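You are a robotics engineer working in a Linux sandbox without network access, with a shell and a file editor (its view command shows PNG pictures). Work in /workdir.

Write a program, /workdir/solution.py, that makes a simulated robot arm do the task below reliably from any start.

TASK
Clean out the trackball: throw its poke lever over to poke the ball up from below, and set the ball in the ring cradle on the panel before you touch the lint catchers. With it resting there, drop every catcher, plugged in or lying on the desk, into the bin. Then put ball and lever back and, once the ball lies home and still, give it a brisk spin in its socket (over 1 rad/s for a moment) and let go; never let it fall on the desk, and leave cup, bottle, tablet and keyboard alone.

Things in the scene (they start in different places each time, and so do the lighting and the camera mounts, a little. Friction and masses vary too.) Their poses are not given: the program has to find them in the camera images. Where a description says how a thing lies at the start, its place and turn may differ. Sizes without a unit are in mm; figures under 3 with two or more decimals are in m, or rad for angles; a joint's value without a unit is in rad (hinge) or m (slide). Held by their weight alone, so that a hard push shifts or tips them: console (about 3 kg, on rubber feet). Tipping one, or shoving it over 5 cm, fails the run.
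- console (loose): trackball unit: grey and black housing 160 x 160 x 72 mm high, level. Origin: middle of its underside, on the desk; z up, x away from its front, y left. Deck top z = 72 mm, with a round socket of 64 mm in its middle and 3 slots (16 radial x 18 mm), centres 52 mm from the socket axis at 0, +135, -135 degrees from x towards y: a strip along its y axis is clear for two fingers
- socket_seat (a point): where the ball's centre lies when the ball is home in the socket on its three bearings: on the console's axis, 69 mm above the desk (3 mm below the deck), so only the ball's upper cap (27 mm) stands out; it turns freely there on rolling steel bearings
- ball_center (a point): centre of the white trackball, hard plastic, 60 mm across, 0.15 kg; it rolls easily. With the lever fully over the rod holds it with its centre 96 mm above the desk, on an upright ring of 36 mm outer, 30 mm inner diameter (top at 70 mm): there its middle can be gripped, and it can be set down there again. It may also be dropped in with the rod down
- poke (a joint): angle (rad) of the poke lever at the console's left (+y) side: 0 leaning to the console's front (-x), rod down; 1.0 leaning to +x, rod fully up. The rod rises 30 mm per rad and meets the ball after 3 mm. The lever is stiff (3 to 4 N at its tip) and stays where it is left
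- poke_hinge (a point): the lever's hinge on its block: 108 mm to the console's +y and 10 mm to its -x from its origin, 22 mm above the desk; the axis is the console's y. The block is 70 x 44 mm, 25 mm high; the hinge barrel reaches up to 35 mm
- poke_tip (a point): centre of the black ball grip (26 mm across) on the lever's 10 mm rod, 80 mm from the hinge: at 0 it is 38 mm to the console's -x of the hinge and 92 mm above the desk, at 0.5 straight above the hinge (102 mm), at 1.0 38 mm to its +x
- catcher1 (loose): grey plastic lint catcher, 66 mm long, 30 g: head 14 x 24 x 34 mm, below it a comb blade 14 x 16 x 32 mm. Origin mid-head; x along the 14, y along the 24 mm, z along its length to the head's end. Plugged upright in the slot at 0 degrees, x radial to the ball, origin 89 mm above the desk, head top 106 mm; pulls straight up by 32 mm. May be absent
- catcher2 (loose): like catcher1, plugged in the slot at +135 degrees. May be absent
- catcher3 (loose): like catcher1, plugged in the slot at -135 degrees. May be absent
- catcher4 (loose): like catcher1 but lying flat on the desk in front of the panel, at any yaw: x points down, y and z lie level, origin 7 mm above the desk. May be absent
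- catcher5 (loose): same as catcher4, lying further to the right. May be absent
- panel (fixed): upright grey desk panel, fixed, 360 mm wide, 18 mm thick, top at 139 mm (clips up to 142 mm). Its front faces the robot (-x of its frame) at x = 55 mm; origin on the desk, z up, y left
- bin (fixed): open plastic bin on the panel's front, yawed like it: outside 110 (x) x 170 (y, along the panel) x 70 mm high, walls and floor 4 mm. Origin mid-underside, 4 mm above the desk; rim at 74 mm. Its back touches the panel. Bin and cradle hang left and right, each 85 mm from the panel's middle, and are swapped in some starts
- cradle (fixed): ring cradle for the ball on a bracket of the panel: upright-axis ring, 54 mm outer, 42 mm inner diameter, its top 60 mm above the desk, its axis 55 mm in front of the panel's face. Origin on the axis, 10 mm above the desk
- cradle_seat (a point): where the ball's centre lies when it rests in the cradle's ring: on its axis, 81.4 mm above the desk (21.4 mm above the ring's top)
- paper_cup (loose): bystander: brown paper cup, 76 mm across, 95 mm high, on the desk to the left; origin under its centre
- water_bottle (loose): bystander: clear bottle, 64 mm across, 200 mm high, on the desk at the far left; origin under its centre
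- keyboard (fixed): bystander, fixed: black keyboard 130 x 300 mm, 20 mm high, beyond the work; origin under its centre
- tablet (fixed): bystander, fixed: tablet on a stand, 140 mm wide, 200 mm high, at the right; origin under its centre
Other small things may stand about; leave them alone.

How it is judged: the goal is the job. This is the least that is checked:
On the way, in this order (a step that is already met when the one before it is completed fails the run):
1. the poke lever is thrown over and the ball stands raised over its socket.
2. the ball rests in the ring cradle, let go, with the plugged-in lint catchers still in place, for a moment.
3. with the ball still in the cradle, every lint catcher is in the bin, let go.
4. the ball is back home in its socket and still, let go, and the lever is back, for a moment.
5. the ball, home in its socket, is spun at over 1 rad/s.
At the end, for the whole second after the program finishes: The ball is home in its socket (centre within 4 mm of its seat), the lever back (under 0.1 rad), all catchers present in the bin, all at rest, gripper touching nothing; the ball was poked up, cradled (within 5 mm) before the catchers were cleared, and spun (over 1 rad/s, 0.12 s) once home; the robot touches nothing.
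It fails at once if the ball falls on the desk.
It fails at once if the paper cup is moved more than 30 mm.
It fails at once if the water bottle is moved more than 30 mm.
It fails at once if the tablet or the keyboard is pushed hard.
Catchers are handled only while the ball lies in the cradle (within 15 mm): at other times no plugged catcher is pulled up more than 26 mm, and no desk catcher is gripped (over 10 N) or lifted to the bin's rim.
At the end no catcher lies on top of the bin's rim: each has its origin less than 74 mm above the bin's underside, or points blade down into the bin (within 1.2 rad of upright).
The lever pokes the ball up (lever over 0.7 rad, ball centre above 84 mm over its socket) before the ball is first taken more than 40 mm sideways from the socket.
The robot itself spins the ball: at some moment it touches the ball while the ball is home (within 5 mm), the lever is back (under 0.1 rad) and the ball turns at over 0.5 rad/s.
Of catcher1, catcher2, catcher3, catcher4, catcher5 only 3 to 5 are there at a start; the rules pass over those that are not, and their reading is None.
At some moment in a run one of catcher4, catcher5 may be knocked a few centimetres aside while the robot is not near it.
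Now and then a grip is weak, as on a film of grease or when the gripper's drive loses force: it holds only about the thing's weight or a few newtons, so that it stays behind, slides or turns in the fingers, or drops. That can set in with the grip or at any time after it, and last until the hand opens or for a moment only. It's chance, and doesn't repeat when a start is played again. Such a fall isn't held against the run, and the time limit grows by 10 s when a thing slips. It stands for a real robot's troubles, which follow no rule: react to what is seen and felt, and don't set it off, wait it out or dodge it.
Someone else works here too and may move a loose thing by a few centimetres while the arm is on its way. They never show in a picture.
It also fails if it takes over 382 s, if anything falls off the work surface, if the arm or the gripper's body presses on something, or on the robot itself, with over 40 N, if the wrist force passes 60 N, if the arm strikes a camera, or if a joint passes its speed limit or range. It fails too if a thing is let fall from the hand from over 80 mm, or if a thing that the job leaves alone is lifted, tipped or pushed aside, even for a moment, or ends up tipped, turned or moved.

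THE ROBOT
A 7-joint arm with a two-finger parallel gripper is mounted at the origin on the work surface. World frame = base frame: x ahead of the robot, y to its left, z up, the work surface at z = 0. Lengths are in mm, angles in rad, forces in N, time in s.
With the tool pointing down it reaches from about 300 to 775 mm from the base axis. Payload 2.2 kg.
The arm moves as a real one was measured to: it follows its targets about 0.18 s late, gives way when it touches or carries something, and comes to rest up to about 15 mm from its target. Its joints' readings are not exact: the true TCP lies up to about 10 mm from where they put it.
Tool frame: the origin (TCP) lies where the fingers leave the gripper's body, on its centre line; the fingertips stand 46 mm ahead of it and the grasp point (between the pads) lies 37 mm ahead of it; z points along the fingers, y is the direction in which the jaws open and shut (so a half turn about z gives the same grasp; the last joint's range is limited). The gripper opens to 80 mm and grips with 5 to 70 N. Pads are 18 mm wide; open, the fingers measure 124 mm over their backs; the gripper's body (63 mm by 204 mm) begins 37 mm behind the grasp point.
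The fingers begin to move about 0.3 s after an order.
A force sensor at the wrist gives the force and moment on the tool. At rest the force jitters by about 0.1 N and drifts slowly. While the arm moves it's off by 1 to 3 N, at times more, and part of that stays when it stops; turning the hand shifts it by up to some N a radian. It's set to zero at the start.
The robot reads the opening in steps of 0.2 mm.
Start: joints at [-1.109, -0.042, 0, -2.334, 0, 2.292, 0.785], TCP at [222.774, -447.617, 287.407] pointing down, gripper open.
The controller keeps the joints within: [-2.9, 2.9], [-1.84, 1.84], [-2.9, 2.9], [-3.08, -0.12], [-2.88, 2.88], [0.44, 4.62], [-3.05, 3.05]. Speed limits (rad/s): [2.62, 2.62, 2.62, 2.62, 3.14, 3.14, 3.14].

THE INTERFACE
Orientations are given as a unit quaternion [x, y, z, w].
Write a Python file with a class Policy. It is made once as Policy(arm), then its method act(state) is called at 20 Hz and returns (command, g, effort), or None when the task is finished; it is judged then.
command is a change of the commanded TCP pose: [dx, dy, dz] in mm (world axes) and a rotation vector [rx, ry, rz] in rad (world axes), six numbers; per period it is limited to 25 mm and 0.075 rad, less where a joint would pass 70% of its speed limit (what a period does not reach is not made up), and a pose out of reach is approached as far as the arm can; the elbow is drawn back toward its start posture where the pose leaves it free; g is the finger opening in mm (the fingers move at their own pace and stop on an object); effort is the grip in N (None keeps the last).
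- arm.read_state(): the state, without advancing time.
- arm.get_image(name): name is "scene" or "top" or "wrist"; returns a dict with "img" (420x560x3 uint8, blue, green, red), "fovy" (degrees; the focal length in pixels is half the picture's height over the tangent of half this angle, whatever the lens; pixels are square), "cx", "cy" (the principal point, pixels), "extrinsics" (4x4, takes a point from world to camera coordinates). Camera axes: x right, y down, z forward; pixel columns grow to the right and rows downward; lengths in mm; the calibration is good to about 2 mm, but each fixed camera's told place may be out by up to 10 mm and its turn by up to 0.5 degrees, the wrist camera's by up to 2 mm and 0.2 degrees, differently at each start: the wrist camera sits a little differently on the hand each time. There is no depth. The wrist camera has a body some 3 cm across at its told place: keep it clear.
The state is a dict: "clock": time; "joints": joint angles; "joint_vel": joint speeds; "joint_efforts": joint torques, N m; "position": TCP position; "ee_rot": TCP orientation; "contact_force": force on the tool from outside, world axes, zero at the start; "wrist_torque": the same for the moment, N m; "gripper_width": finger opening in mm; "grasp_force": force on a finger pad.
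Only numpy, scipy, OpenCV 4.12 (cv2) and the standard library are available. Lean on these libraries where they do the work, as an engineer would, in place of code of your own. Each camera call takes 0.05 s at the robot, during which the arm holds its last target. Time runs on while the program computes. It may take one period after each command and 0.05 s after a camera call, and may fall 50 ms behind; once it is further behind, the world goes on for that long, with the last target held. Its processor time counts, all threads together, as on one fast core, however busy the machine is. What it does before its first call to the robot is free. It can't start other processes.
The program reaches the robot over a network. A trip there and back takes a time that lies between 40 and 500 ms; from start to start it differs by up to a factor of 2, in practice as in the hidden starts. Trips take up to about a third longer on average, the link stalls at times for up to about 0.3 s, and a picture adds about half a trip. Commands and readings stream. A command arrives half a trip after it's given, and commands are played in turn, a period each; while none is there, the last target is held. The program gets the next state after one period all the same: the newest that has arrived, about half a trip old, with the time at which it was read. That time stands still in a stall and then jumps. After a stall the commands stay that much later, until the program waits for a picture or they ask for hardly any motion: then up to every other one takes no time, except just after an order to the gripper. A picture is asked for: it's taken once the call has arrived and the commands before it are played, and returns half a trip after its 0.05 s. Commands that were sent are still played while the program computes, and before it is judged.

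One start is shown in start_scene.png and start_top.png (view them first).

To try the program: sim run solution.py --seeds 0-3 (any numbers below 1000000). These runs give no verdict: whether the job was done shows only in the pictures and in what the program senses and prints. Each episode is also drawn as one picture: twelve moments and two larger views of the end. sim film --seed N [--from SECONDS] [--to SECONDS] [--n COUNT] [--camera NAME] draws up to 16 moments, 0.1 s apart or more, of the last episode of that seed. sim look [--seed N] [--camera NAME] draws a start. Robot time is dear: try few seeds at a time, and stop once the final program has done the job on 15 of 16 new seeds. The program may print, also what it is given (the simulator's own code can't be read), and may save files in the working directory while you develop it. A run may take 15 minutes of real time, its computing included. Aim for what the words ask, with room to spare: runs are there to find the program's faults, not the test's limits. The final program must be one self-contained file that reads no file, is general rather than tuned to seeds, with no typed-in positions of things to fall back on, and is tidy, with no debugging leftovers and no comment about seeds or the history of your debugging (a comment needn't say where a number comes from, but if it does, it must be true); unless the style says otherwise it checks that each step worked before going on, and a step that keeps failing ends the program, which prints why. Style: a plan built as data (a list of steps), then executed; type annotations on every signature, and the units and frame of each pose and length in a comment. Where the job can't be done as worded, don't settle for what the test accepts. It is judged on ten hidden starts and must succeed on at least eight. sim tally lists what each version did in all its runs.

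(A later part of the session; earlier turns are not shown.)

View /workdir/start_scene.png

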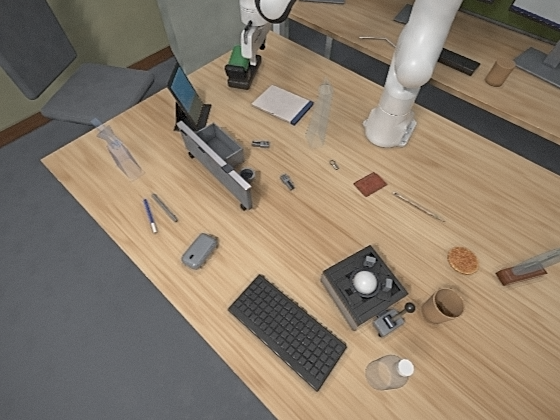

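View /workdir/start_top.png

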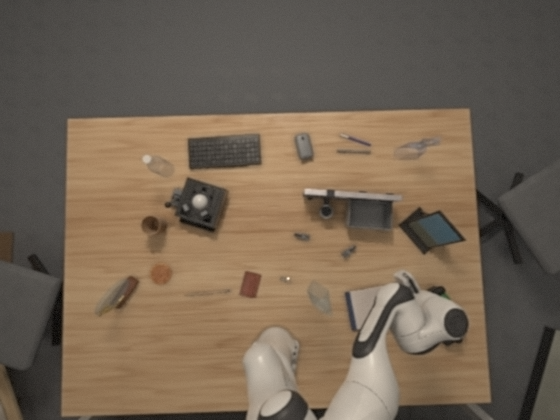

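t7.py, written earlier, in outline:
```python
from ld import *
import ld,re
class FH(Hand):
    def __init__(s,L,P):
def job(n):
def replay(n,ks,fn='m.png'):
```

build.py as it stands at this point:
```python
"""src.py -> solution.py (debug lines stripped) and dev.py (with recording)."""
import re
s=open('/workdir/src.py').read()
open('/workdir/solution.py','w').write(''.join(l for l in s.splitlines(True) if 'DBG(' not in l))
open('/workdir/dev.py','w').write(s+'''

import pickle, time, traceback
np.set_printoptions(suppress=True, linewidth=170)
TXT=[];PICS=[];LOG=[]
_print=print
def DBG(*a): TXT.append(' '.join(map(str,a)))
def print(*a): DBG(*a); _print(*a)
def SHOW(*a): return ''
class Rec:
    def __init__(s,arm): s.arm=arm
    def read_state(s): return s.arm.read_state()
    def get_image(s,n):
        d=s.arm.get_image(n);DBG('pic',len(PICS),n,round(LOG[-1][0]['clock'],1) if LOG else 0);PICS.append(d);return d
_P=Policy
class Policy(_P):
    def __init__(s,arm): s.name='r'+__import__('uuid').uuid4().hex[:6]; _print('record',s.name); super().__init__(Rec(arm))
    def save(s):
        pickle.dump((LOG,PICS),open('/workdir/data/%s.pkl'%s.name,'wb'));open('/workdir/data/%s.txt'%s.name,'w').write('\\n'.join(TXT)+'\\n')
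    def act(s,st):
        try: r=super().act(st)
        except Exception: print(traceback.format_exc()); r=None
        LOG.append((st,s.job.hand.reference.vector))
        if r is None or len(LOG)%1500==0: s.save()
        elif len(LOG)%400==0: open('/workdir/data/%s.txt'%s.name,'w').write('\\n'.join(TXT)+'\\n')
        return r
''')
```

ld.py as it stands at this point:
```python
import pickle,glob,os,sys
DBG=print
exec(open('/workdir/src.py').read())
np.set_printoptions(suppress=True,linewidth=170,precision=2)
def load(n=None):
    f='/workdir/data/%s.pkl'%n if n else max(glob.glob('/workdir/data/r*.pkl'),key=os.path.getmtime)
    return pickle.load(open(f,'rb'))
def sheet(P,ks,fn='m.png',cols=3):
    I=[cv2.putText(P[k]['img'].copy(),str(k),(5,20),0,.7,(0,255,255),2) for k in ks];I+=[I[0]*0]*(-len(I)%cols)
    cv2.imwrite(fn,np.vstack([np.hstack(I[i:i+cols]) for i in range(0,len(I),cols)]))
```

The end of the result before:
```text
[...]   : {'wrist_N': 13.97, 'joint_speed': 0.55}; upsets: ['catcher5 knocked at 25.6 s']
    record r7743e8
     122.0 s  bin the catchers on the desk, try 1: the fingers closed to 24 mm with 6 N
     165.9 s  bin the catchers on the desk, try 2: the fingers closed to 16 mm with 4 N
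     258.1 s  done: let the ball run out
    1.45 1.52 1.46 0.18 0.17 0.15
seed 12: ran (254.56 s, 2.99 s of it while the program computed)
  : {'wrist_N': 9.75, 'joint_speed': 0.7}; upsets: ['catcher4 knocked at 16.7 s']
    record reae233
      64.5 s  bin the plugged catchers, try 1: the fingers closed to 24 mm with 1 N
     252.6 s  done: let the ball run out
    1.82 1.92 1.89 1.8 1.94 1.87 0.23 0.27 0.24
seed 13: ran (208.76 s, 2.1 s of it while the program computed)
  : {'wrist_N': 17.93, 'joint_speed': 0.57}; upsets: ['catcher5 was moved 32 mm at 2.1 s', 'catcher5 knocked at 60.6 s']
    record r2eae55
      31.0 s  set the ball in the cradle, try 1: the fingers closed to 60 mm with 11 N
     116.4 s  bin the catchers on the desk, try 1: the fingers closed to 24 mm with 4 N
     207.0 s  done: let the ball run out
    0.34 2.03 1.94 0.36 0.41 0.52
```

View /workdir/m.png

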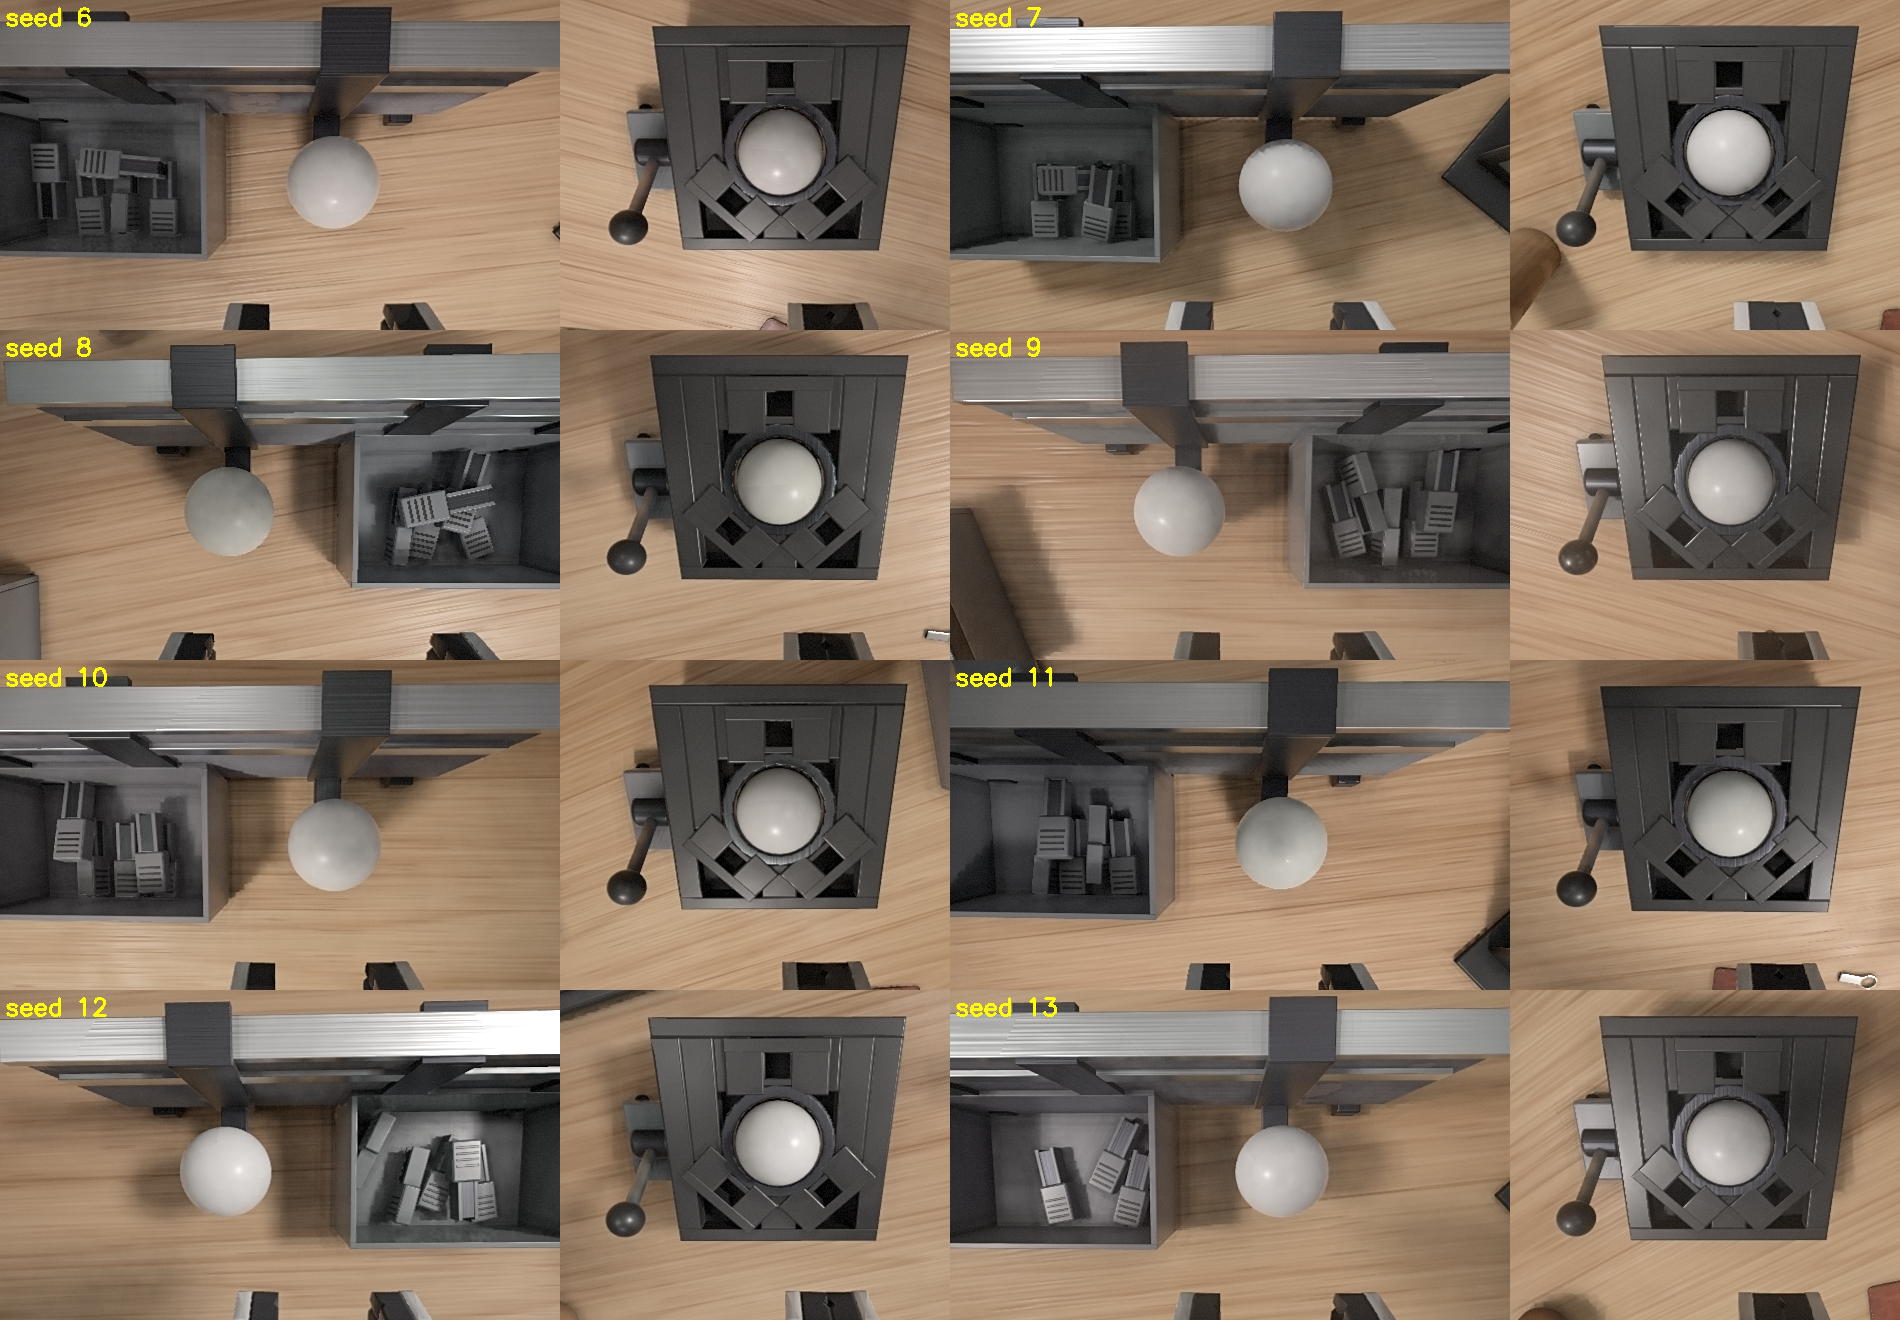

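```bash
cd /workdir; python3 -c "
from ld import *
for n,t in (('rfaab38',111.3),('r7743e8',122),('r7743e8',165.9),('reae233',64.5),('r2eae55',31),('r2eae55',116.4)):
    L,P=load(n);print(n,[(round(s['clock'],2),round(s['gripper_width']),round(s['grasp_force'],1)) for s,r in L if t-1.6<s['clock']<t-.3])
for n in ('r6f44e3','rfaab38','r343b33','r1dcab1','r8bbbf6','r7743e8','reae233','r2eae55'):
    L,P=load(n);F=np.array([np.linalg.norm(s['contact_force']) for s,r in L]);t=np.array([s['clock'] for s,r in L]);o=[]
    while F.max()>7.5:
        i=F.argmax();o.append((round(t[i]),round(F[i]),L[i][1][:3].round()));F[abs(t-t[i])<3]=0
    print(n,*o)
" | sed 's/np.float64//g'; grep -h "set down\|lever end\|press" data/r{6f44e3,faab38,343b33,1dcab1,8bbbf6,7743e8,eae233,2eae55}.txt | sort
```

```text
rfaab38 [(109.75, 80, 2.7), (109.77, 80, 2.7), (109.85, 76, 0.9), (109.88, 73, 0.4), (109.94, 68, 0.6), (109.99, 66, 25.3), (110.04, 66, 25.2), (110.09, 66, 25.2), (110.14, 66, 25.2), (110.2, 66, 7.1), (110.25, 66, 4.6), (110.28, 66, 4.3), (110.28, 66, 4.3), (110.28, 66, 4.3), (110.28, 66, 4.3), (110.48, 66, 4.2), (110.54, 66, 4.2), (110.58, 66, 4.2), (110.63, 66, 4.2), (110.68, 66, 4.2), (110.73, 66, 4.2), (110.78, 66, 4.2), (110.83, 66, 4.2), (110.89, 68, 1.0), (110.94, 71, 1.4)]
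r7743e8 [(120.46, 41, 1.5), (120.48, 38, 1.6), (120.53, 34, 1.5), (120.58, 30, 1.3), (120.65, 24, 26.0), (120.7, 24, 26.0), (120.74, 24, 26.0), (120.79, 24, 25.9), (120.83, 24, 26.0), (120.91, 24, 5.6), (120.93, 24, 5.1), (121.02, 24, 4.7), (121.06, 24, 4.7), (121.11, 24, 4.7), (121.16, 24, 4.7), (121.21, 24, 4.7), (121.23, 24, 4.7), (121.31, 24, 4.7), (121.36, 24, 4.7), (121.41, 24, 4.7), (121.46, 26, 1.2), (121.51, 29, 1.3), (121.56, 34, 1.2), (121.61, 39, 1.2), (121.65, 43, 1.3)]
r7743e8 [(164.36, 22, 1.0), (164.43, 16, 23.9), (164.48, 16, 23.9), (164.54, 16, 23.8), (164.57, 16, 23.8), (164.62, 16, 15.0), (164.68, 16, 3.7), (164.73, 16, 1.7), (164.77, 16, 1.5), (164.82, 16, 1.4), (164.85, 16, 1.4), (164.93, 16, 1.3), (164.97, 16, 1.2), (165.02, 16, 1.1), (165.07, 16, 1.2), (165.12, 16, 1.3), (165.18, 16, 1.3), (165.22, 16, 1.3), (165.28, 16, 1.3), (165.34, 16, 1.2), (165.38, 17, 1.2), (165.43, 20, 2.5), (165.48, 25, 7.6), (165.53, 29, 4.6), (165.58, 34, 5.9)]
reae233 [(62.92, 41, 0.0), (62.98, 36, 0.0), (63.01, 33, 0.0), (63.05, 28, 0.0), (63.08, 25, 0.0), (63.17, 24, 25.0), (63.18, 24, 25.0), (63.23, 24, 25.0), (63.33, 24, 2.5), (63.37, 24, 0.8), (63.42, 24, 0.7), (63.46, 24, 0.7), (63.52, 24, 0.6), (63.58, 24, 0.6), (63.62, 24, 0.6), (63.67, 24, 0.6), (63.72, 24, 0.6), (63.76, 24, 0.6), (63.82, 24, 0.6), (63.86, 24, 0.6), (63.89, 24, 0.6), (63.93, 25, 0.0), (64.02, 32, 0.0), (64.07, 36, 0.0), (64.12, 41, 0.0), (64.14, 44, 0.0)]
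r2eae55 [(29.43, 77, 0.0), (29.47, 73, 0.0), (29.53, 67, 0.0), (29.58, 62, 0.0), (29.63, 59, 30.0), (29.68, 59, 30.0), (29.73, 59, 30.0), (29.79, 59, 30.0), (29.83, 59, 15.1), (29.88, 60, 10.8), (29.94, 60, 10.3), (29.98, 60, 10.3), (30.03, 60, 10.3), (30.08, 60, 10.3), (30.13, 60, 10.3), (30.19, 60, 10.3), (30.23, 60, 10.3), (30.29, 60, 10.3), (30.34, 60, 10.3), (30.39, 60, 10.3), (30.43, 60, 0.0), (30.48, 63, 0.0), (30.53, 68, 0.0), (30.59, 74, 0.0), (30.63, 77, 0.0), (30.68, 79, 0.0)]
r2eae55 [(114.83, 38, 1.2), (114.88, 33, 1.3), (114.92, 29, 1.2), (114.97, 25, 1.1), (115.03, 24, 26.9), (115.08, 24, 26.9), (115.13, 24, 26.8), (115.18, 24, 12.5), (115.23, 24, 3.6), (115.28, 24, 2.2), (115.33, 24, 1.9), (115.37, 24, 2.0), (115.42, 25, 2.0), (115.48, 25, 1.9), (115.53, 25, 1.9), (115.57, 25, 2.0), (115.62, 25, 2.0), (115.67, 25, 2.1), (115.73, 25, 2.2), (115.78, 25, 2.3), (115.83, 26, 3.6), (115.88, 29, 4.8), (115.92, 32, 6.1), (115.96, 36, 6.7), (116.0, 40, 6.6), (116.08, 45, 6.2)]
r6f44e3 (20, 14, array([524., 270.,  98.])) (160, 13, array([ 385., -270.,    8.])) (143, 11, array([ 415., -110.,    8.])) (131, 10, array([439., -95.,  18.]))
rfaab38 (62, 12, array([607., 197.,  95.])) (142, 12, array([ 390., -125.,    7.])) (20, 9, array([635., 304.,  97.])) (41, 8, array([ 494., -378.,   81.]))
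r343b33 (60, 16, array([546.,  78.,  95.])) (19, 12, array([563., 185.,  97.])) (128, 10, array([ 411., -227.,   12.])) (198, 9, array([456., 209.,  97.]))
r1dcab1 (19, 13, array([476., 326.,  97.]))
r8bbbf6 (163, 24, array([393., -86.,   5.])) (117, 14, array([ 354., -312.,    5.])) (152, 11, array([453., -77.,  18.])) (18, 11, array([636., 213.,  96.])) (228, 8, array([547.,  93., 112.]))
r7743e8 (91, 20, array([452.,  28.,  93.])) (165, 19, array([ 498., -286.,    8.])) (76, 15, array([463., 100.,  93.])) (18, 13, array([553., 161.,  96.])) (179, 12, array([ 499., -289.,    8.])) (139, 8, array([ 488., -215.,   10.]))
reae233 (19, 12, array([671., 268.,  98.])) (118, 11, array([560., 144.,  96.])) (239, 8, array([596., 133., 121.]))
r2eae55 (114, 24, array([ 357., -341.,    7.])) (129, 12, array([ 357., -347.,    7.])) (18, 11, array([637., 227.,  97.])) (181, 9, array([542., 280.,  98.])) (85, 8, array([495., 140.,  95.]))
lever end [ 1.9  1.2 -7.   0.  -0.  -0. ] [-4.9  0.   4.8]
lever end [ 2.5  1.  -8.3  0.  -0.  -0. ] [-5.3 -3.4  5.9]
lever end [ 2.9  1.1 -7.9  0.  -0.  -0. ] [-5.1 -3.8  4.8]
lever end [ 3.3  2.1 -7.   0.  -0.  -0. ] [-5.3 -1.   4.7]
lever end [ 3.7  1.4 -7.   0.  -0.  -0. ] [-4.1  1.4  5.2]
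lever end [ 4.5  2.  -7.7  0.  -0.   0. ] [-7.4 -0.8  4.6]
lever end [ 5.   0.5 -8.8  0.  -0.  -0. ] [-6.7 -0.9  5.4]
lever end [ 5.3  1.5 -7.2  0.  -0.  -0. ] [-5.5 -1.3  5. ]
lever end [-4.8 -4.  -1.9 -0.   0.  -0. ] [3.1 3.1 0.8]
lever end [-5.1 -3.3 -3.3 -0.   0.  -0. ] [5.1 0.6 1.2]
lever end [-5.4 -3.6 -3.2 -0.   0.  -0. ] [ 3.6 -0.1  1.2]
lever end [-5.7 -3.1 -2.1 -0.   0.   0. ] [5.9 2.7 0.5]
lever end [-6.3 -1.6 -4.4 -0.   0.  -0. ] [ 5.9 -1.9  1.6]
lever end [-6.6 -2.9 -3.3 -0.   0.  -0. ] [7.5 1.6 1.1]
lever end [-7.4 -1.4 -4.6 -0.   0.  -0. ] [ 6.8 -1.3  1.8]
lever end [-7.6 -1.9 -2.5 -0.   0.  -0. ] [5.8 1.3 1.5]
press 11.0 [-1.  -0.5 -9.9 -0.   0.  -0. ] [-0.1 -0.3  4. ]
press 5.0 [ 0.  -0.4 -5.  -0.   0.  -0. ] [0.  0.3 1.6]
press 5.0 [ 0.  -0.5 -6.3 -0.   0.  -0. ] [-0.2  0.2  2.5]
press 5.0 [-0.1 -0.1 -4.5 -0.   0.   0. ] [-0.1 -0.5  1.5]
press 5.0 [-0.1 -0.2 -4.3 -0.   0.  -0. ] [-0.   0.   1.3]
press 5.0 [-0.2 -0.  -5.  -0.   0.  -0. ] [ 0.2 -0.1  2. ]
press 5.0 [-0.2 -0.4 -5.   0.   0.   0. ] [0.  0.2 1.8]
press 5.0 [-0.3 -0.6 -4.4 -0.   0.  -0. ] [-0.  -0.2  1.6]
press 5.0 [-1.   0.  -5.6 -0.   0.   0. ] [-0.1 -0.1  3.2]
press 8.0 [-0.4 -0.3 -7.1 -0.   0.  -0. ] [-0.  -0.2  2.4]
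press 8.0 [-0.5 -0.4 -7.7 -0.   0.  -0. ] [-0. -0.  3.]
press 8.0 [-0.6 -0.1 -7.4 -0.   0.   0. ] [-0.2 -0.6  3. ]
press 8.0 [-0.6 -0.5 -9.1 -0.   0.  -0. ] [-0.4  0.1  3.8]
press 8.0 [-0.9 -0.2 -7.8 -0.   0.  -0. ] [ 0.2 -0.3  3.4]
press 8.0 [-0.9 -0.5 -7.8 -0.   0.   0. ] [-0.1  0.1  3.2]
press 8.0 [-0.9 -0.8 -7.2 -0.   0.  -0. ] [-0.  -0.3  3.1]
set down [ 0.   0.1 -4.4  0.   0.  -0. ] [-1.8 -0.6  2.5]
set down [ 0.   1.  -0.5  0.   0.  -0. ] [-1.9 -1.1  2.4]
set down [ 0.  -0.7 -5.2  0.  -0.  -0. ] [-3.1  1.5  3.2]
set down [ 0.1  0.4 -0.1  0.   0.  -0. ] [-2.  -0.   0.9]
set down [ 0.1  0.4 -4.2  0.   0.   0. ] [-0.3 -1.2  3. ]
set down [ 0.1 -0.5 -5.8  0.   0.  -0. ] [-4.6  3.6  4.7]
set down [ 0.1 -1.  -3.5 -0.   0.  -0. ] [-1.7  1.   2.8]
set down [ 0.2  0.4 -5.  -0.   0.  -0. ] [-2.9  1.   3.3]
set down [ 0.4 -0.5 -0.5 -0.  -0.  -0. ] [-1.5 -0.2  0.3]
set down [ 0.9  0.5 -0.2  0.  -0.   0. ] [ 0.2 -0.2 -0.9]
set down [-0.1  0.3 -0.6 -0.   0.   0. ] [-0.1  0.1  1. ]
set down [-0.3 -1.6 -5.4 -0.   0.   0. ] [-2.5  2.3  3.7]
set down [-0.4 -0.9 -2.1 -0.   0.  -0. ] [0.2 1.7 0.6]
set down [-0.4 -1.3 -6.6 -0.   0.  -0. ] [-4.1  2.9  4.6]
set down [-1.1  0.1 -0.9 -0.   0.  -0. ] [ 1.5 -0.2  0.5]
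set down [-1.4 -1.1 -2.1  0.   0.   0. ] [ 0.9 -0.2  0.8]
```

```bash
cd /workdir; python3 -c "
from t7 import *
for n,t in (('r8bbbf6',163),('r2eae55',114),('r7743e8',91)):
    J,L,P,tm,T=job(n)
    for s,r in L[::2]:
        if t-1.2<s['clock']<t+1.2: J.hand.state=s;print(round(s['clock'],2),round(s['gripper_width']),round(s['grasp_force'],1),s['contact_force'],r,J.hand.pose.point-r[:3])
for f in glob.glob('data/r*.pkl'):
    L,P=load(f[5:-4]);g=np.array([s['grasp_force'] for s,r in L]);w=np.array([s['gripper_width'] for s,r in L]);t=np.array([s['clock'] for s,r in L])
    for i in range(12,len(g)-6):
        if g[i-12:i].min()>18 and g[i]<15 and abs(w[i+5]-w[i-3])<2.5: print(f,t[i],w[i],g[i:i+30:3])
" | grep -v clutter;  sed -n '/done: bin the plugged/,/done: bin the catchers on/p' data/r8bbbf6.txt | grep -v '^$\|settle\|reg'
```

```text
161.81 38 0.0 [ 0.1  -0.69  0.29] [393.17 -85.56  13.42  -0.57   0.     0.  ] [ 0.11 -0.3  -0.83]
161.91 38 0.0 [ 0.08 -0.24  0.29] [393.17 -85.56  13.29  -0.57   0.     0.  ] [ 0.14 -0.23 -0.69]
162.03 38 0.0 [-0.18 -0.51  0.41] [393.17 -85.56  11.79  -0.57   0.     0.  ] [ 0.16 -0.18  0.79]
162.14 38 0.0 [-0.02 -0.66  0.29] [393.17 -85.56   8.92  -0.57   0.     0.  ] [ 0.16 -0.17  3.67]
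162.24 38 0.0 [-0.2  -0.62  0.35] [393.17 -85.56   6.37  -0.57   0.     0.  ] [ 0.16 -0.13  6.2 ]
162.34 38 0.0 [-0.19 -0.46  0.5 ] [393.17 -85.56   5.46  -0.57   0.     0.  ] [ 0.16 -0.16  7.12]
162.42 38 0.0 [ 0.1  -0.48  0.35] [393.17 -85.56   5.42  -0.57   0.     0.  ] [ 0.34 -0.2   7.11]
162.53 38 12.0 [-6.29  0.98 22.81] [393.17 -85.56   5.42  -0.57   0.     0.  ] [ 0.08 -0.17  5.59]
162.63 38 5.1 [-4.85  0.55 10.84] [393.17 -85.56   5.42  -0.57   0.     0.  ] [ 0.12 -0.2   5.66]
162.74 38 5.3 [-4.77  0.31 10.91] [393.17 -85.56   5.42  -0.57   0.     0.  ] [ 0.11 -0.17  5.63]
162.84 38 5.2 [-4.69  0.56 10.86] [393.17 -85.56   5.42  -0.57   0.     0.  ] [ 0.15 -0.2   5.67]
162.94 38 3.9 [-2.87  0.18  8.47] [393.17 -85.56   5.42  -0.57   0.     0.  ] [ 0.14 -0.17  5.66]
163.03 32 2.3 [-1.82 -1.94  4.88] [393.17 -85.56   5.42  -0.57   0.     0.  ] [ 0.3  -0.66  5.66]
163.14 21 2.4 [-1.96 -2.44  4.68] [393.17 -85.56   5.42  -0.57   0.     0.  ] [-0.01 -2.38  5.69]
163.21 16 26.4 [-1.48  0.78  5.81] [393.17 -85.56   5.42  -0.57   0.     0.  ] [-0.13 -3.08  5.71]
163.32 16 26.1 [-2.17 -1.61  5.76] [393.17 -85.56   5.42  -0.57   0.     0.  ] [-0.13 -3.02  5.68]
163.43 16 26.1 [-2.06 -1.5   5.72] [393.17 -85.56   5.67  -0.57   0.     0.  ] [-0.14 -3.04  5.44]
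163.53 16 26.1 [-2.05 -1.44  5.61] [393.17 -85.56   8.67  -0.57   0.     0.  ] [-0.12 -3.02  2.43]
163.62 16 26.1 [-2.26 -1.49  5.58] [393.17 -85.56  14.42  -0.57   0.     0.  ] [-0.13 -3.02 -3.31]
163.72 16 26.1 [-2.25 -1.47  5.71] [393.17 -85.56  20.42  -0.57   0.     0.  ] [-0.13 -3.02 -9.32]
163.84 16 26.1 [-2.27 -1.74  5.63] [393.17 -85.56  26.42  -0.57   0.     0.  ] [ -0.14  -3.04 -15.32]
163.93 16 24.2 [-0.11 -0.74  0.26] [393.17 -85.56  32.42  -0.57   0.     0.  ] [ -0.    -2.89 -21.16]
164.03 16 24.2 [ 0.06 -0.29 -0.85] [393.17 -85.56  38.42  -0.57   0.     0.  ] [  0.24  -1.51 -25.91]
164.13 16 24.2 [-0.28 -0.99 -0.42] [393.17 -85.56  44.42  -0.57   0.     0.  ] [  1.32  -0.29 -27.83]
112.86 46 0.0 [ 0.53 -0.82 -0.03] [ 356.88 -341.27   14.82    0.19    0.      0.  ] [-1.86 -1.65  1.  ]
112.98 46 0.0 [ 0.61 -0.63 -0.32] [ 356.88 -341.27   14.82    0.19    0.      0.  ] [-1.54 -1.26  0.81]
113.07 46 0.0 [ 0.37 -0.74 -0.24] [ 356.88 -341.27   14.82    0.19    0.      0.  ] [-1.41 -1.15  0.8 ]
113.17 46 0.0 [ 0.7  -0.67 -0.16] [ 356.88 -341.27   14.82    0.19    0.      0.  ] [-1.31 -1.04  0.77]
113.28 46 0.0 [ 0.7  -0.98 -0.38] [ 356.88 -341.27   14.82    0.19    0.      0.  ] [-1.22 -0.86  0.67]
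113.37 46 0.0 [ 0.6  -0.92 -0.01] [ 356.88 -341.27   14.82    0.19    0.      0.  ] [-1.09 -0.65  0.55]
113.47 46 0.0 [ 0.59 -0.78 -0.26] [ 356.88 -341.27   14.82    0.19    0.      0.  ] [-0.84 -0.3   0.45]
113.58 46 0.0 [ 0.54 -0.74 -0.08] [ 356.88 -341.27   14.7     0.19    0.      0.  ] [-0.69  0.01  0.44]
113.67 46 0.0 [ 0.71 -0.79 -0.16] [ 356.88 -341.27   13.2     0.19    0.      0.  ] [-0.51  0.23  1.87]
113.76 46 0.0 [ 0.56 -0.87 -0.15] [ 356.88 -341.27   10.32    0.19    0.      0.  ] [-0.43  0.41  4.66]
113.87 46 0.0 [ 0.52 -0.66  0.15] [ 356.88 -341.27    7.78    0.19    0.      0.  ] [-0.36  0.49  7.16]
113.98 46 0.0 [ 0.75 -0.75  0.05] [ 356.88 -341.27    6.86    0.19    0.      0.  ] [-0.36  0.57  8.04]
114.07 46 0.0 [ 0.71 -0.72  0.2 ] [ 356.88 -341.27    6.82    0.19    0.      0.  ] [-0.36  0.56  8.  ]
114.17 46 0.0 [ 0.47 -0.7   0.04] [ 356.88 -341.27    6.82    0.19    0.      0.  ] [-0.3   0.41  7.2 ]
114.28 46 12.5 [-7.62  5.52 22.36] [ 356.88 -341.27    6.82    0.19    0.      0.  ] [0.07 0.55 5.15]
114.38 46 5.5 [-4.24  4.25 11.2 ] [ 356.88 -341.27    6.82    0.19    0.      0.  ] [0.09 0.48 5.23]
114.47 46 6.0 [-4.41  4.33 11.75] [ 356.88 -341.27    6.82    0.19    0.      0.  ] [0.08 0.48 5.22]
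114.58 46 6.0 [-4.43  4.43 11.63] [ 356.88 -341.27    6.82    0.19    0.      0.  ] [0.11 0.48 5.24]
114.65 46 6.0 [-4.32  4.16 11.93] [ 356.88 -341.27    6.82    0.19    0.      0.  ] [0.13 0.48 5.27]
114.78 43 1.2 [-0.21 -2.93  2.19] [ 356.88 -341.27    6.82    0.19    0.      0.  ] [ 0.24 -0.4   5.27]
114.88 33 1.3 [-0.1  -3.11  2.73] [ 356.88 -341.27    6.82    0.19    0.      0.  ] [ 1.3  -2.89  5.04]
114.97 25 1.1 [ 0.48 -3.03  2.29] [ 356.88 -341.27    6.82    0.19    0.      0.  ] [ 1.8  -4.48  4.94]
115.08 24 26.9 [-1.77  0.7   6.34] [ 356.88 -341.27    6.82    0.19    0.      0.  ] [ 1.85 -4.72  4.91]
115.18 24 12.5 [ 0.14 -1.1   4.03] [ 356.88 -341.27    6.82    0.19    0.      0.  ] [ 1.94 -4.65  4.9 ]
89.85 50 0.0 [0.56 0.39 0.14] [452.06  27.75  93.43   0.64   0.     0.  ] [-1.18  0.94 13.49]
89.97 50 0.0 [-0.73  0.62  0.04] [452.06  27.75  93.43   0.64   0.     0.  ] [-1.53  0.99  7.17]
90.07 50 0.0 [-0.34  1.13 -0.33] [452.06  27.75  93.43   0.64   0.     0.  ] [-1.65  0.62  2.96]
90.14 50 0.0 [-0.24  0.34  0.14] [452.06  27.75  93.43   0.64   0.     0.  ] [-1.46  0.42  1.21]
90.27 50 0.0 [0.44 0.32 0.16] [452.06  27.75  93.43   0.64   0.     0.  ] [-0.84  0.27  0.56]
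90.37 50 0.0 [0.23 0.24 0.28] [452.06  27.75  93.43   0.64   0.     0.  ] [-0.39  0.34  0.81]
90.47 50 0.0 [0.29 0.57 0.45] [452.06  27.75  93.43   0.64   0.     0.  ] [-0.18  0.37  0.93]
90.56 50 0.0 [0.38 0.14 0.48] [452.06  27.75  93.43   0.64   0.     0.  ] [-0.18  0.4   0.92]
90.66 50 0.0 [0.19 0.4  0.16] [452.06  27.75  93.43   0.64   0.     0.  ] [-0.18  0.41  0.93]
90.77 50 0.0 [0.26 0.34 0.45] [452.06  27.75  93.43   0.64   0.     0.  ] [-0.17  0.29  0.92]
90.87 50 0.0 [0.21 0.45 0.14] [452.06  27.75  93.43   0.64   0.     0.  ] [-0.16  0.27  0.92]
90.96 49 0.0 [0.32 0.44 0.22] [452.06  27.75  93.43   0.64   0.     0.  ] [-0.17  0.21  0.93]
91.06 41 0.0 [0.42 0.25 0.17] [452.06  27.75  93.43   0.64   0.     0.  ] [-0.17  0.1   0.9 ]
91.15 32 0.0 [0.12 0.6  0.2 ] [452.06  27.75  93.43   0.64   0.     0.  ] [-0.15 -0.01  0.92]
91.28 24 24.9 [-3.99 -3.48  4.18] [452.06  27.75  93.43   0.64   0.     0.  ] [-0.52  3.04  1.12]
91.37 24 24.9 [0.24 0.71 1.42] [452.06  27.75  93.43   0.64   0.     0.  ] [-0.44  2.15  1.12]
91.46 24 24.9 [-0.06  1.68  1.32] [452.06  27.75  93.43   0.64   0.     0.  ] [-0.38  1.98  1.14]
91.58 24 24.9 [0.09 1.41 1.35] [452.06  27.75  94.68   0.64   0.     0.  ] [-0.34  1.96 -0.1 ]
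91.67 24 24.9 [-0.11  1.48  1.16] [452.06  27.75  99.43   0.64   0.     0.  ] [-0.36  1.93 -4.85]
91.76 24 24.9 [-0.06  1.4   1.41] [452.06  27.75 105.43   0.64   0.     0.  ] [ -0.36   1.97 -10.84]
91.86 24 24.9 [-0.05  1.39  1.2 ] [452.06  27.75 111.43   0.64   0.     0.  ] [ -0.35   1.96 -16.84]
91.95 24 24.9 [-0.14  1.4   1.38] [452.06  27.75 117.43   0.64   0.     0.  ] [ -0.35   1.97 -22.84]
92.05 24 24.9 [ 0.23  0.63 -0.64] [452.06  27.75 123.43   0.64   0.     0.  ] [ -0.39   1.95 -28.39]
92.17 24 24.9 [ 0.12  0.42 -1.2 ] [452.06  27.75 129.43   0.64   0.     0.  ] [ -0.59   1.72 -30.28]
data/r225144714.pkl 136.1667 24.045 [ 7.91  2.39 25.   25.   25.   25.   25.   25.   25.   25.  ]
 100.6 s  done: bin the plugged catchers
pic 17 wrist 105.3
patch [ 354. -315.   -1.] 1332.0 0.8 1.0 False [ 366. -320.   -1.] 2.73
patch [476. -96.  -1.] 1300.0 0.79 1.0 False [ 482. -107.   -1.] 2.08
pic 18 wrist 108.3
patch [ 349. -310.   -1.] 1324.0 0.93 1.0 False [ 361. -315.   -1.] 2.73
choose [ 353.53 -311.91    8.42   -0.41    0.      0.  ] 46.0 0.06 room 12.0
grip 117.7 23.816 25.00237976311837 [ 2.41  6.93 -6.25  0.01  0.01  0.01] [-1.3 -1.6  4.1]
choose [ 552.7  -127.48   53.45    3.15    0.15    0.  ] 41.816 1.58 room 11.6
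pic 19 wrist 129.8
patch [ 479. -101.   -1.] 1312.0 0.75 1.0 False [ 485. -112.   -1.] 2.08
pic 20 wrist 132.5
patch [ 479. -100.   -1.] 1264.0 0.9 0.97 False [ 486. -111.   -1.] 2.11
choose [481.46 -77.05  24.52   0.02   0.33  -0.03] 23.764320140418977 0.4 room 10.0
pic 21 wrist 157.1
patch [263. -47.  -1.] 260.0 -0.92 1.0 True [268. -49.  -1.] 4.39
patch [409. -96.  -1.] 1300.0 0.93 1.0 False [ 420. -103.   -1.] 2.57
choose [393.17 -85.56   8.42  -0.57   0.     0.  ] 38.0 0.42 room 12.0
grip 163.4 16.029999999999998 26.080217258750835 [ 0.14  3.04 -5.69  0.    0.    0.01] [-2.1 -1.5  5.7]
choose [572.61 -67.75  72.87   3.15  -0.3    0.  ] 34.03 1.85 room 12.0
pic 22 wrist 175.8
pic 23 wrist 178.3
pic 24 wrist 181.2
pic 25 wrist 184.7
cradled [-1.5  0.   0. ] 0.34
 184.7 s  done: bin the catchers on the desk
```

```bash
cd /workdir; python3 build.py; cp dev.py exp.py; cat >> exp.py <<'E'
def watch(job):
    h=job.hand;c=job.scene.console
    for i in range(36):
        h.look()
        yield from h.wait(.05)
def near(job):
    h=job.hand;c=job.scene.console
    yield from job.look_from(Pose(c.to_world([-20,-45,150]),c.yaw))
def vc(job): yield from job.view_console(job.scene.console.yaw)
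PLAN[:]=[PLAN[0],Step('v',vc),Step('spin',Job.spin_ball),Step('w',watch)]
E
sim run exp.py --seeds 9-9; python3 -c "
from t7 import *
n=max(glob.glob('data/r*.pkl'),key=os.path.getmtime)[5:-4];J,L,P,tm,T=job(n);print(T[T.index('press'):T.index('done: spin')]);c=J.scene.console;o=[]
for k in range(len(P)-36,len(P)):
    v=View(P[k]);b,s=measure_ball(v,c.to_world([0,0,69]),8,0)
    d=v.eye-b;d/=np.linalg.norm(d);e1=np.cross(d,[1,0,0]);e1/=np.linalg.norm(e1);e2=np.cross(d,e1)
    g=grid(np.arange(-20,20,.25),np.arange(-20,20,.25));pts=b+g[:,:1]*e1+g[:,1:]*e2+np.sqrt(900-(g**2).sum(1,keepdims=True))*d
    o.append(cv2.GaussianBlur(np.log(v.sample(v.colour.mean(2),pts).reshape(160,160)).astype(np.float32),(0,0),3))
D=[x-o[-1] for x in o];D=[d-cv2.GaussianBlur(d,(0,0),16) for d in D]
print([(tm[len(P)-36+i],round(float(np.nanstd(d[20:-20,20:-20]))*1000,1)) for i,d in enumerate(D)])
I=[(128+np.nan_to_num(d)*10000).clip(0,255).astype(np.uint8) for d in D]
cv2.imwrite('m.png',np.vstack([np.hstack(I[i:i+9]) for i in range(0,36,9)]));cv2.imwrite('m2.png',P[-1]['img'])"
```

View /workdir/m.png

```text
seed 9: ran (35.89 s, 0.74 s of it while the program computed)
  peaks (forces smoothed over 0.04 s; joint_speed as a share of its limit): {'wrist_N': 3.91, 'joint_speed': 0.23}; upsets: ['catcher4 was moved 22 mm at 5.8 s']
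  printed:
    record r3baa9f
       6.8 s  done: find console and panel
       9.7 s  done: v
      19.9 s  done: spin
      34.4 s  done: w
seed 9 drawn, picture: /workdir/pics/film_49_9.png
1 run
clutter [(array([ 212., -450.,   60.]), array([ 72., 170.,  60.])), (array([ 444., -576.,   60.]), array([44., 80., 60.]))]
press 5.0 [-0.4  0.5 -4.7  0.   0.   0. ] [ 0.1 -0.1  2.1]
press 8.0 [-1.1 -0.  -7.5 -0.   0.  -0. ] [-0.  -0.1  3.7]
[[18.13 -8.68  8.5   3.72]
 [18.18 -8.69  8.5   3.59]
 [18.22 -8.69  8.51  3.72]
 [18.28 -8.67  8.51  3.69]
 [18.31 -8.69  8.5   3.79]
 [18.38 -8.69  8.51  3.73]
 [18.43 -8.65  8.5   3.71]
 [18.48 -8.7   8.48  3.73]
 [18.52 -8.66  8.49  3.63]
 [18.58 -8.45  8.5   3.74]
 [18.63 -7.19  8.49  3.36]
 [18.67 -5.75  8.49  3.59]
 [18.7  -3.63  8.49  3.9 ]
 [18.75  0.75  8.51  3.91]
 [18.82  8.3   8.44  3.95]
 [18.88 15.7   8.42  1.8 ]
 [18.92 22.07  8.14  0.35]
 [18.98 27.93  7.81  0.46]
 [19.01 31.37  7.87 -0.22]
 [19.08 36.81  9.15 -0.81]
 [19.12 39.36 11.08 -0.88]
 [19.16 41.43 13.96 -0.91]
 [19.23 44.35 21.13 -0.17]
 [19.26 45.23 23.91 -0.44]
 [19.32 47.33 30.86  0.76]
 [19.35 48.55 34.91  0.84]
 [19.4  50.39 40.8   1.08]
 [19.47 52.63 47.53  0.82]
 [19.52 53.85 51.29  0.65]
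 [19.58 54.7  54.3   0.5 ]
 [19.61 54.82 54.86  0.53]
 [19.68 54.85 55.16 -0.13]
 [19.73 54.84 54.85  0.27]
 [19.78 54.83 54.43  0.5 ]
 [19.82 54.8  54.14  0.24]]
  19.9 s  
[(20.1, 3.7), (20.2, 2.6), (20.6, 2.8), (20.9, 2.9), (21.3, 3.1), (21.8, 2.9), (22.1, 2.9), (22.5, 3.0), (22.9, 3.0), (23.3, 3.0), (23.7, 2.8), (24.1, 3.0), (24.5, 3.1), (24.8, 3.1), (25.2, 3.1), (25.6, 3.1), (26.0, 3.1), (26.6, 2.9), (27.0, 3.0), (27.3, 2.6), (27.7, 2.8), (28.1, 2.6), (28.5, 2.3), (29.0, 2.1), (29.4, 2.0), (29.8, 2.1), (30.1, 2.0), (30.5, 2.0), (30.9, 1.9), (31.4, 1.8), (31.8, 1.7), (32.1, 1.5), (32.5, 1.6), (32.9, 1.8), (33.2, 1.7), (33.6, 0.0)]
```

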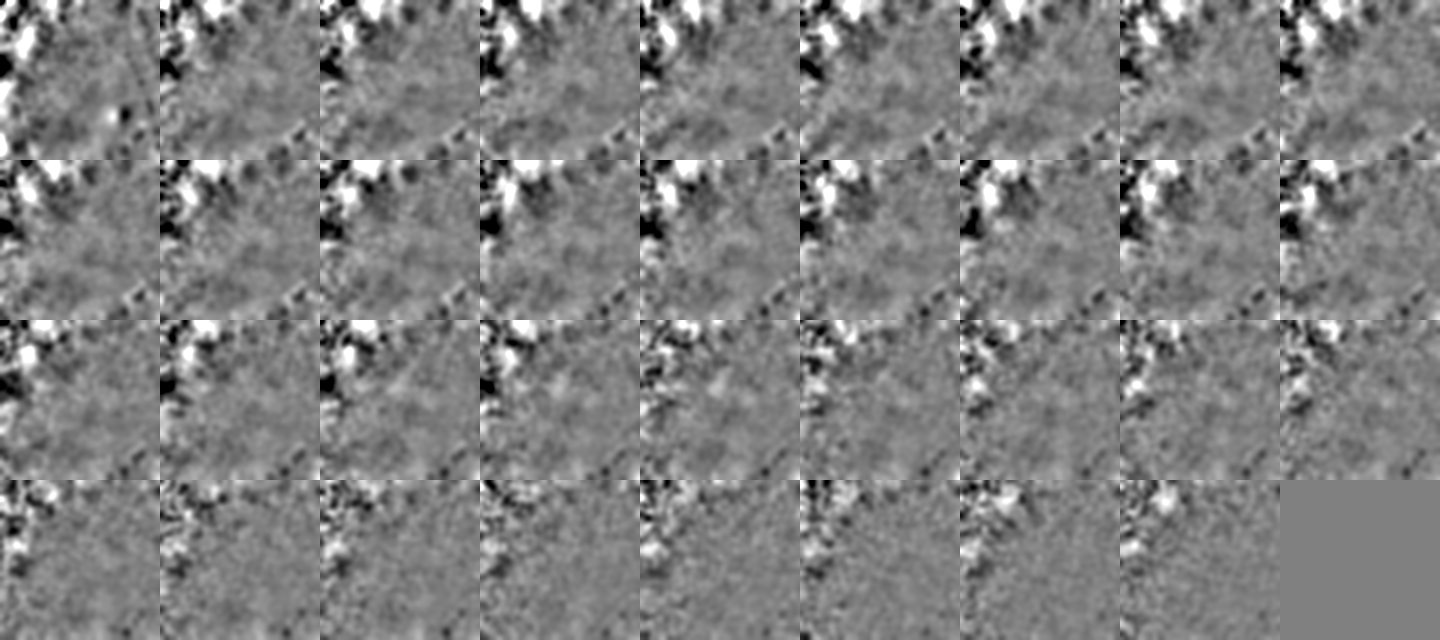

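```bash
cd /workdir; python3 -c "
from t7 import *
for n in ('r6f44e3','rfaab38','r343b33','r1dcab1','r8bbbf6','r7743e8','reae233','r2eae55','r3baa9f'):
    J,L,P,tm,T=job(n);rows=re.findall(r'\[ *([\d.]+) +(-?[\d.]+) +(-?[\d.]+) +(-?[\d.]+) *\]',T[T.rindex('press'):T.index('done: spin')]);R=np.array(rows,float);R=R[R[:,0]>15]
    fl=-J.scene.console.matrix[:,1];t=np.array([s['clock'] for s,r in L]);F=np.array([s['contact_force'] for s,r in L]);f0=F[np.argmin(abs(t-R[0,0]))]
    m=(R[:,1]>-8)&(R[:,1]<13);print(n,'side',np.array([(F[np.argmin(abs(t-x))]-f0)@fl for x in R[m,0]]),'normal',R[m,3])
" | grep -v clutter
```

```text
r6f44e3 side [-0.35 -0.44 -0.89 -0.37 -0.22] normal [2.55 2.99 2.75 3.63 2.61]
rfaab38 side [-1.46 -0.4 ] normal [5.25 3.11]
r343b33 side [-1.36 -0.71 -0.56  0.14  0.55] normal [3.42 5.62 7.44 4.55 2.73]
r1dcab1 side [-1.13 -1.25 -1.75 -1.7  -1.8  -1.57] normal [3.24 2.69 3.68 3.43 2.89 2.92]
r8bbbf6 side [-0.99 -1.16 -1.87 -1.47 -0.45] normal [5.34 7.78 7.26 6.35 3.39]
r7743e8 side [-1.76 -1.4  -1.43 -0.39 -0.97] normal [2.29 3.31 5.03 3.16 5.73]
reae233 side [-0.63 -1.04 -2.01 -1.25  0.05] normal [5.38 6.97 7.18 4.39 2.86]
r2eae55 side [-1.01 -1.61 -2.52 -2.55 -2.15] normal [6.13 4.81 5.42 3.26 5.06]
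r3baa9f side [-1.12 -1.05 -1.02 -1.03 -0.62] normal [3.36 3.59 3.9  3.91 3.95]
```

```bash
cd /workdir; cp dev.py exp.py; cat >> exp.py <<'E'
def rub(job):
    h=job.hand;h.opening=0.
    yield from job.view_console(job.scene.console.yaw);c=job.scene.console
    for name,p,d in (('ball',[0,6,108],[0,-1,0]),('deck',[30,-58,81],[1,0,0])):
        pose=Pose(c.to_world(p),c.yaw);d=c.matrix@d
        yield from job.enter(Approach.along(pose.moved(6*UP),[50*UP],0.,0.));f0=h.force
        yield from h.move(pose.moved(-8*UP),20);yield from h.wait(.6);s=h.reference;x0=h.pose.point
        for i,cmd in enumerate(h.follow(timed_path([s,s.moved(20*d)],8.))):
            if i%6==0: print(name,round((h.pose.point-x0)@d,1),round((h.force-f0)@d,2),round((h.force-f0)[2],2))
            yield cmd
        job.way_out=[h.reference.moved(60*UP)];yield from job.leave()
PLAN[:]=[PLAN[0],Step('rub',rub)]
E
sim run exp.py --seeds 13-13
```

```text
seed 13: ran (29.76 s, 0.71 s of it while the program computed)
  peaks (forces smoothed over 0.04 s; joint_speed as a share of its limit): {'wrist_N': 7.75, 'joint_speed': 0.44}; upsets: ['catcher5 was moved 32 mm at 2.0 s']
  printed:
    record r5ec28c
       5.5 s  done: find console and panel
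    ball 0.0 -0.05 3.31
    ball -0.1 0.17 3.33
    ball -0.2 -0.09 3.51
    ball -0.2 0.0 3.64
    ball 0.5 -0.35 5.08
    ball 2.1 -0.25 5.99
    ball 3.5 -0.87 5.2
    ball 8.0 -0.36 4.15
    ball 11.2 0.27 4.16
    ball 12.6 0.18 4.93
    deck 0.0 -3.38 6.39
    deck -0.0 -3.63 6.23
    deck 0.1 -3.72 6.46
    deck 0.1 -4.49 5.62
    deck 0.2 -5.12 4.86
    deck 2.5 -4.21 3.68
    deck 5.4 -1.11 1.38
    deck 6.9 -3.92 3.36
    deck 9.7 -4.31 3.94
    deck 12.0 -4.04 4.17
      28.2 s  done: rub
seed 13 drawn, picture: /workdir/pics/film_50_13.png
1 run
```

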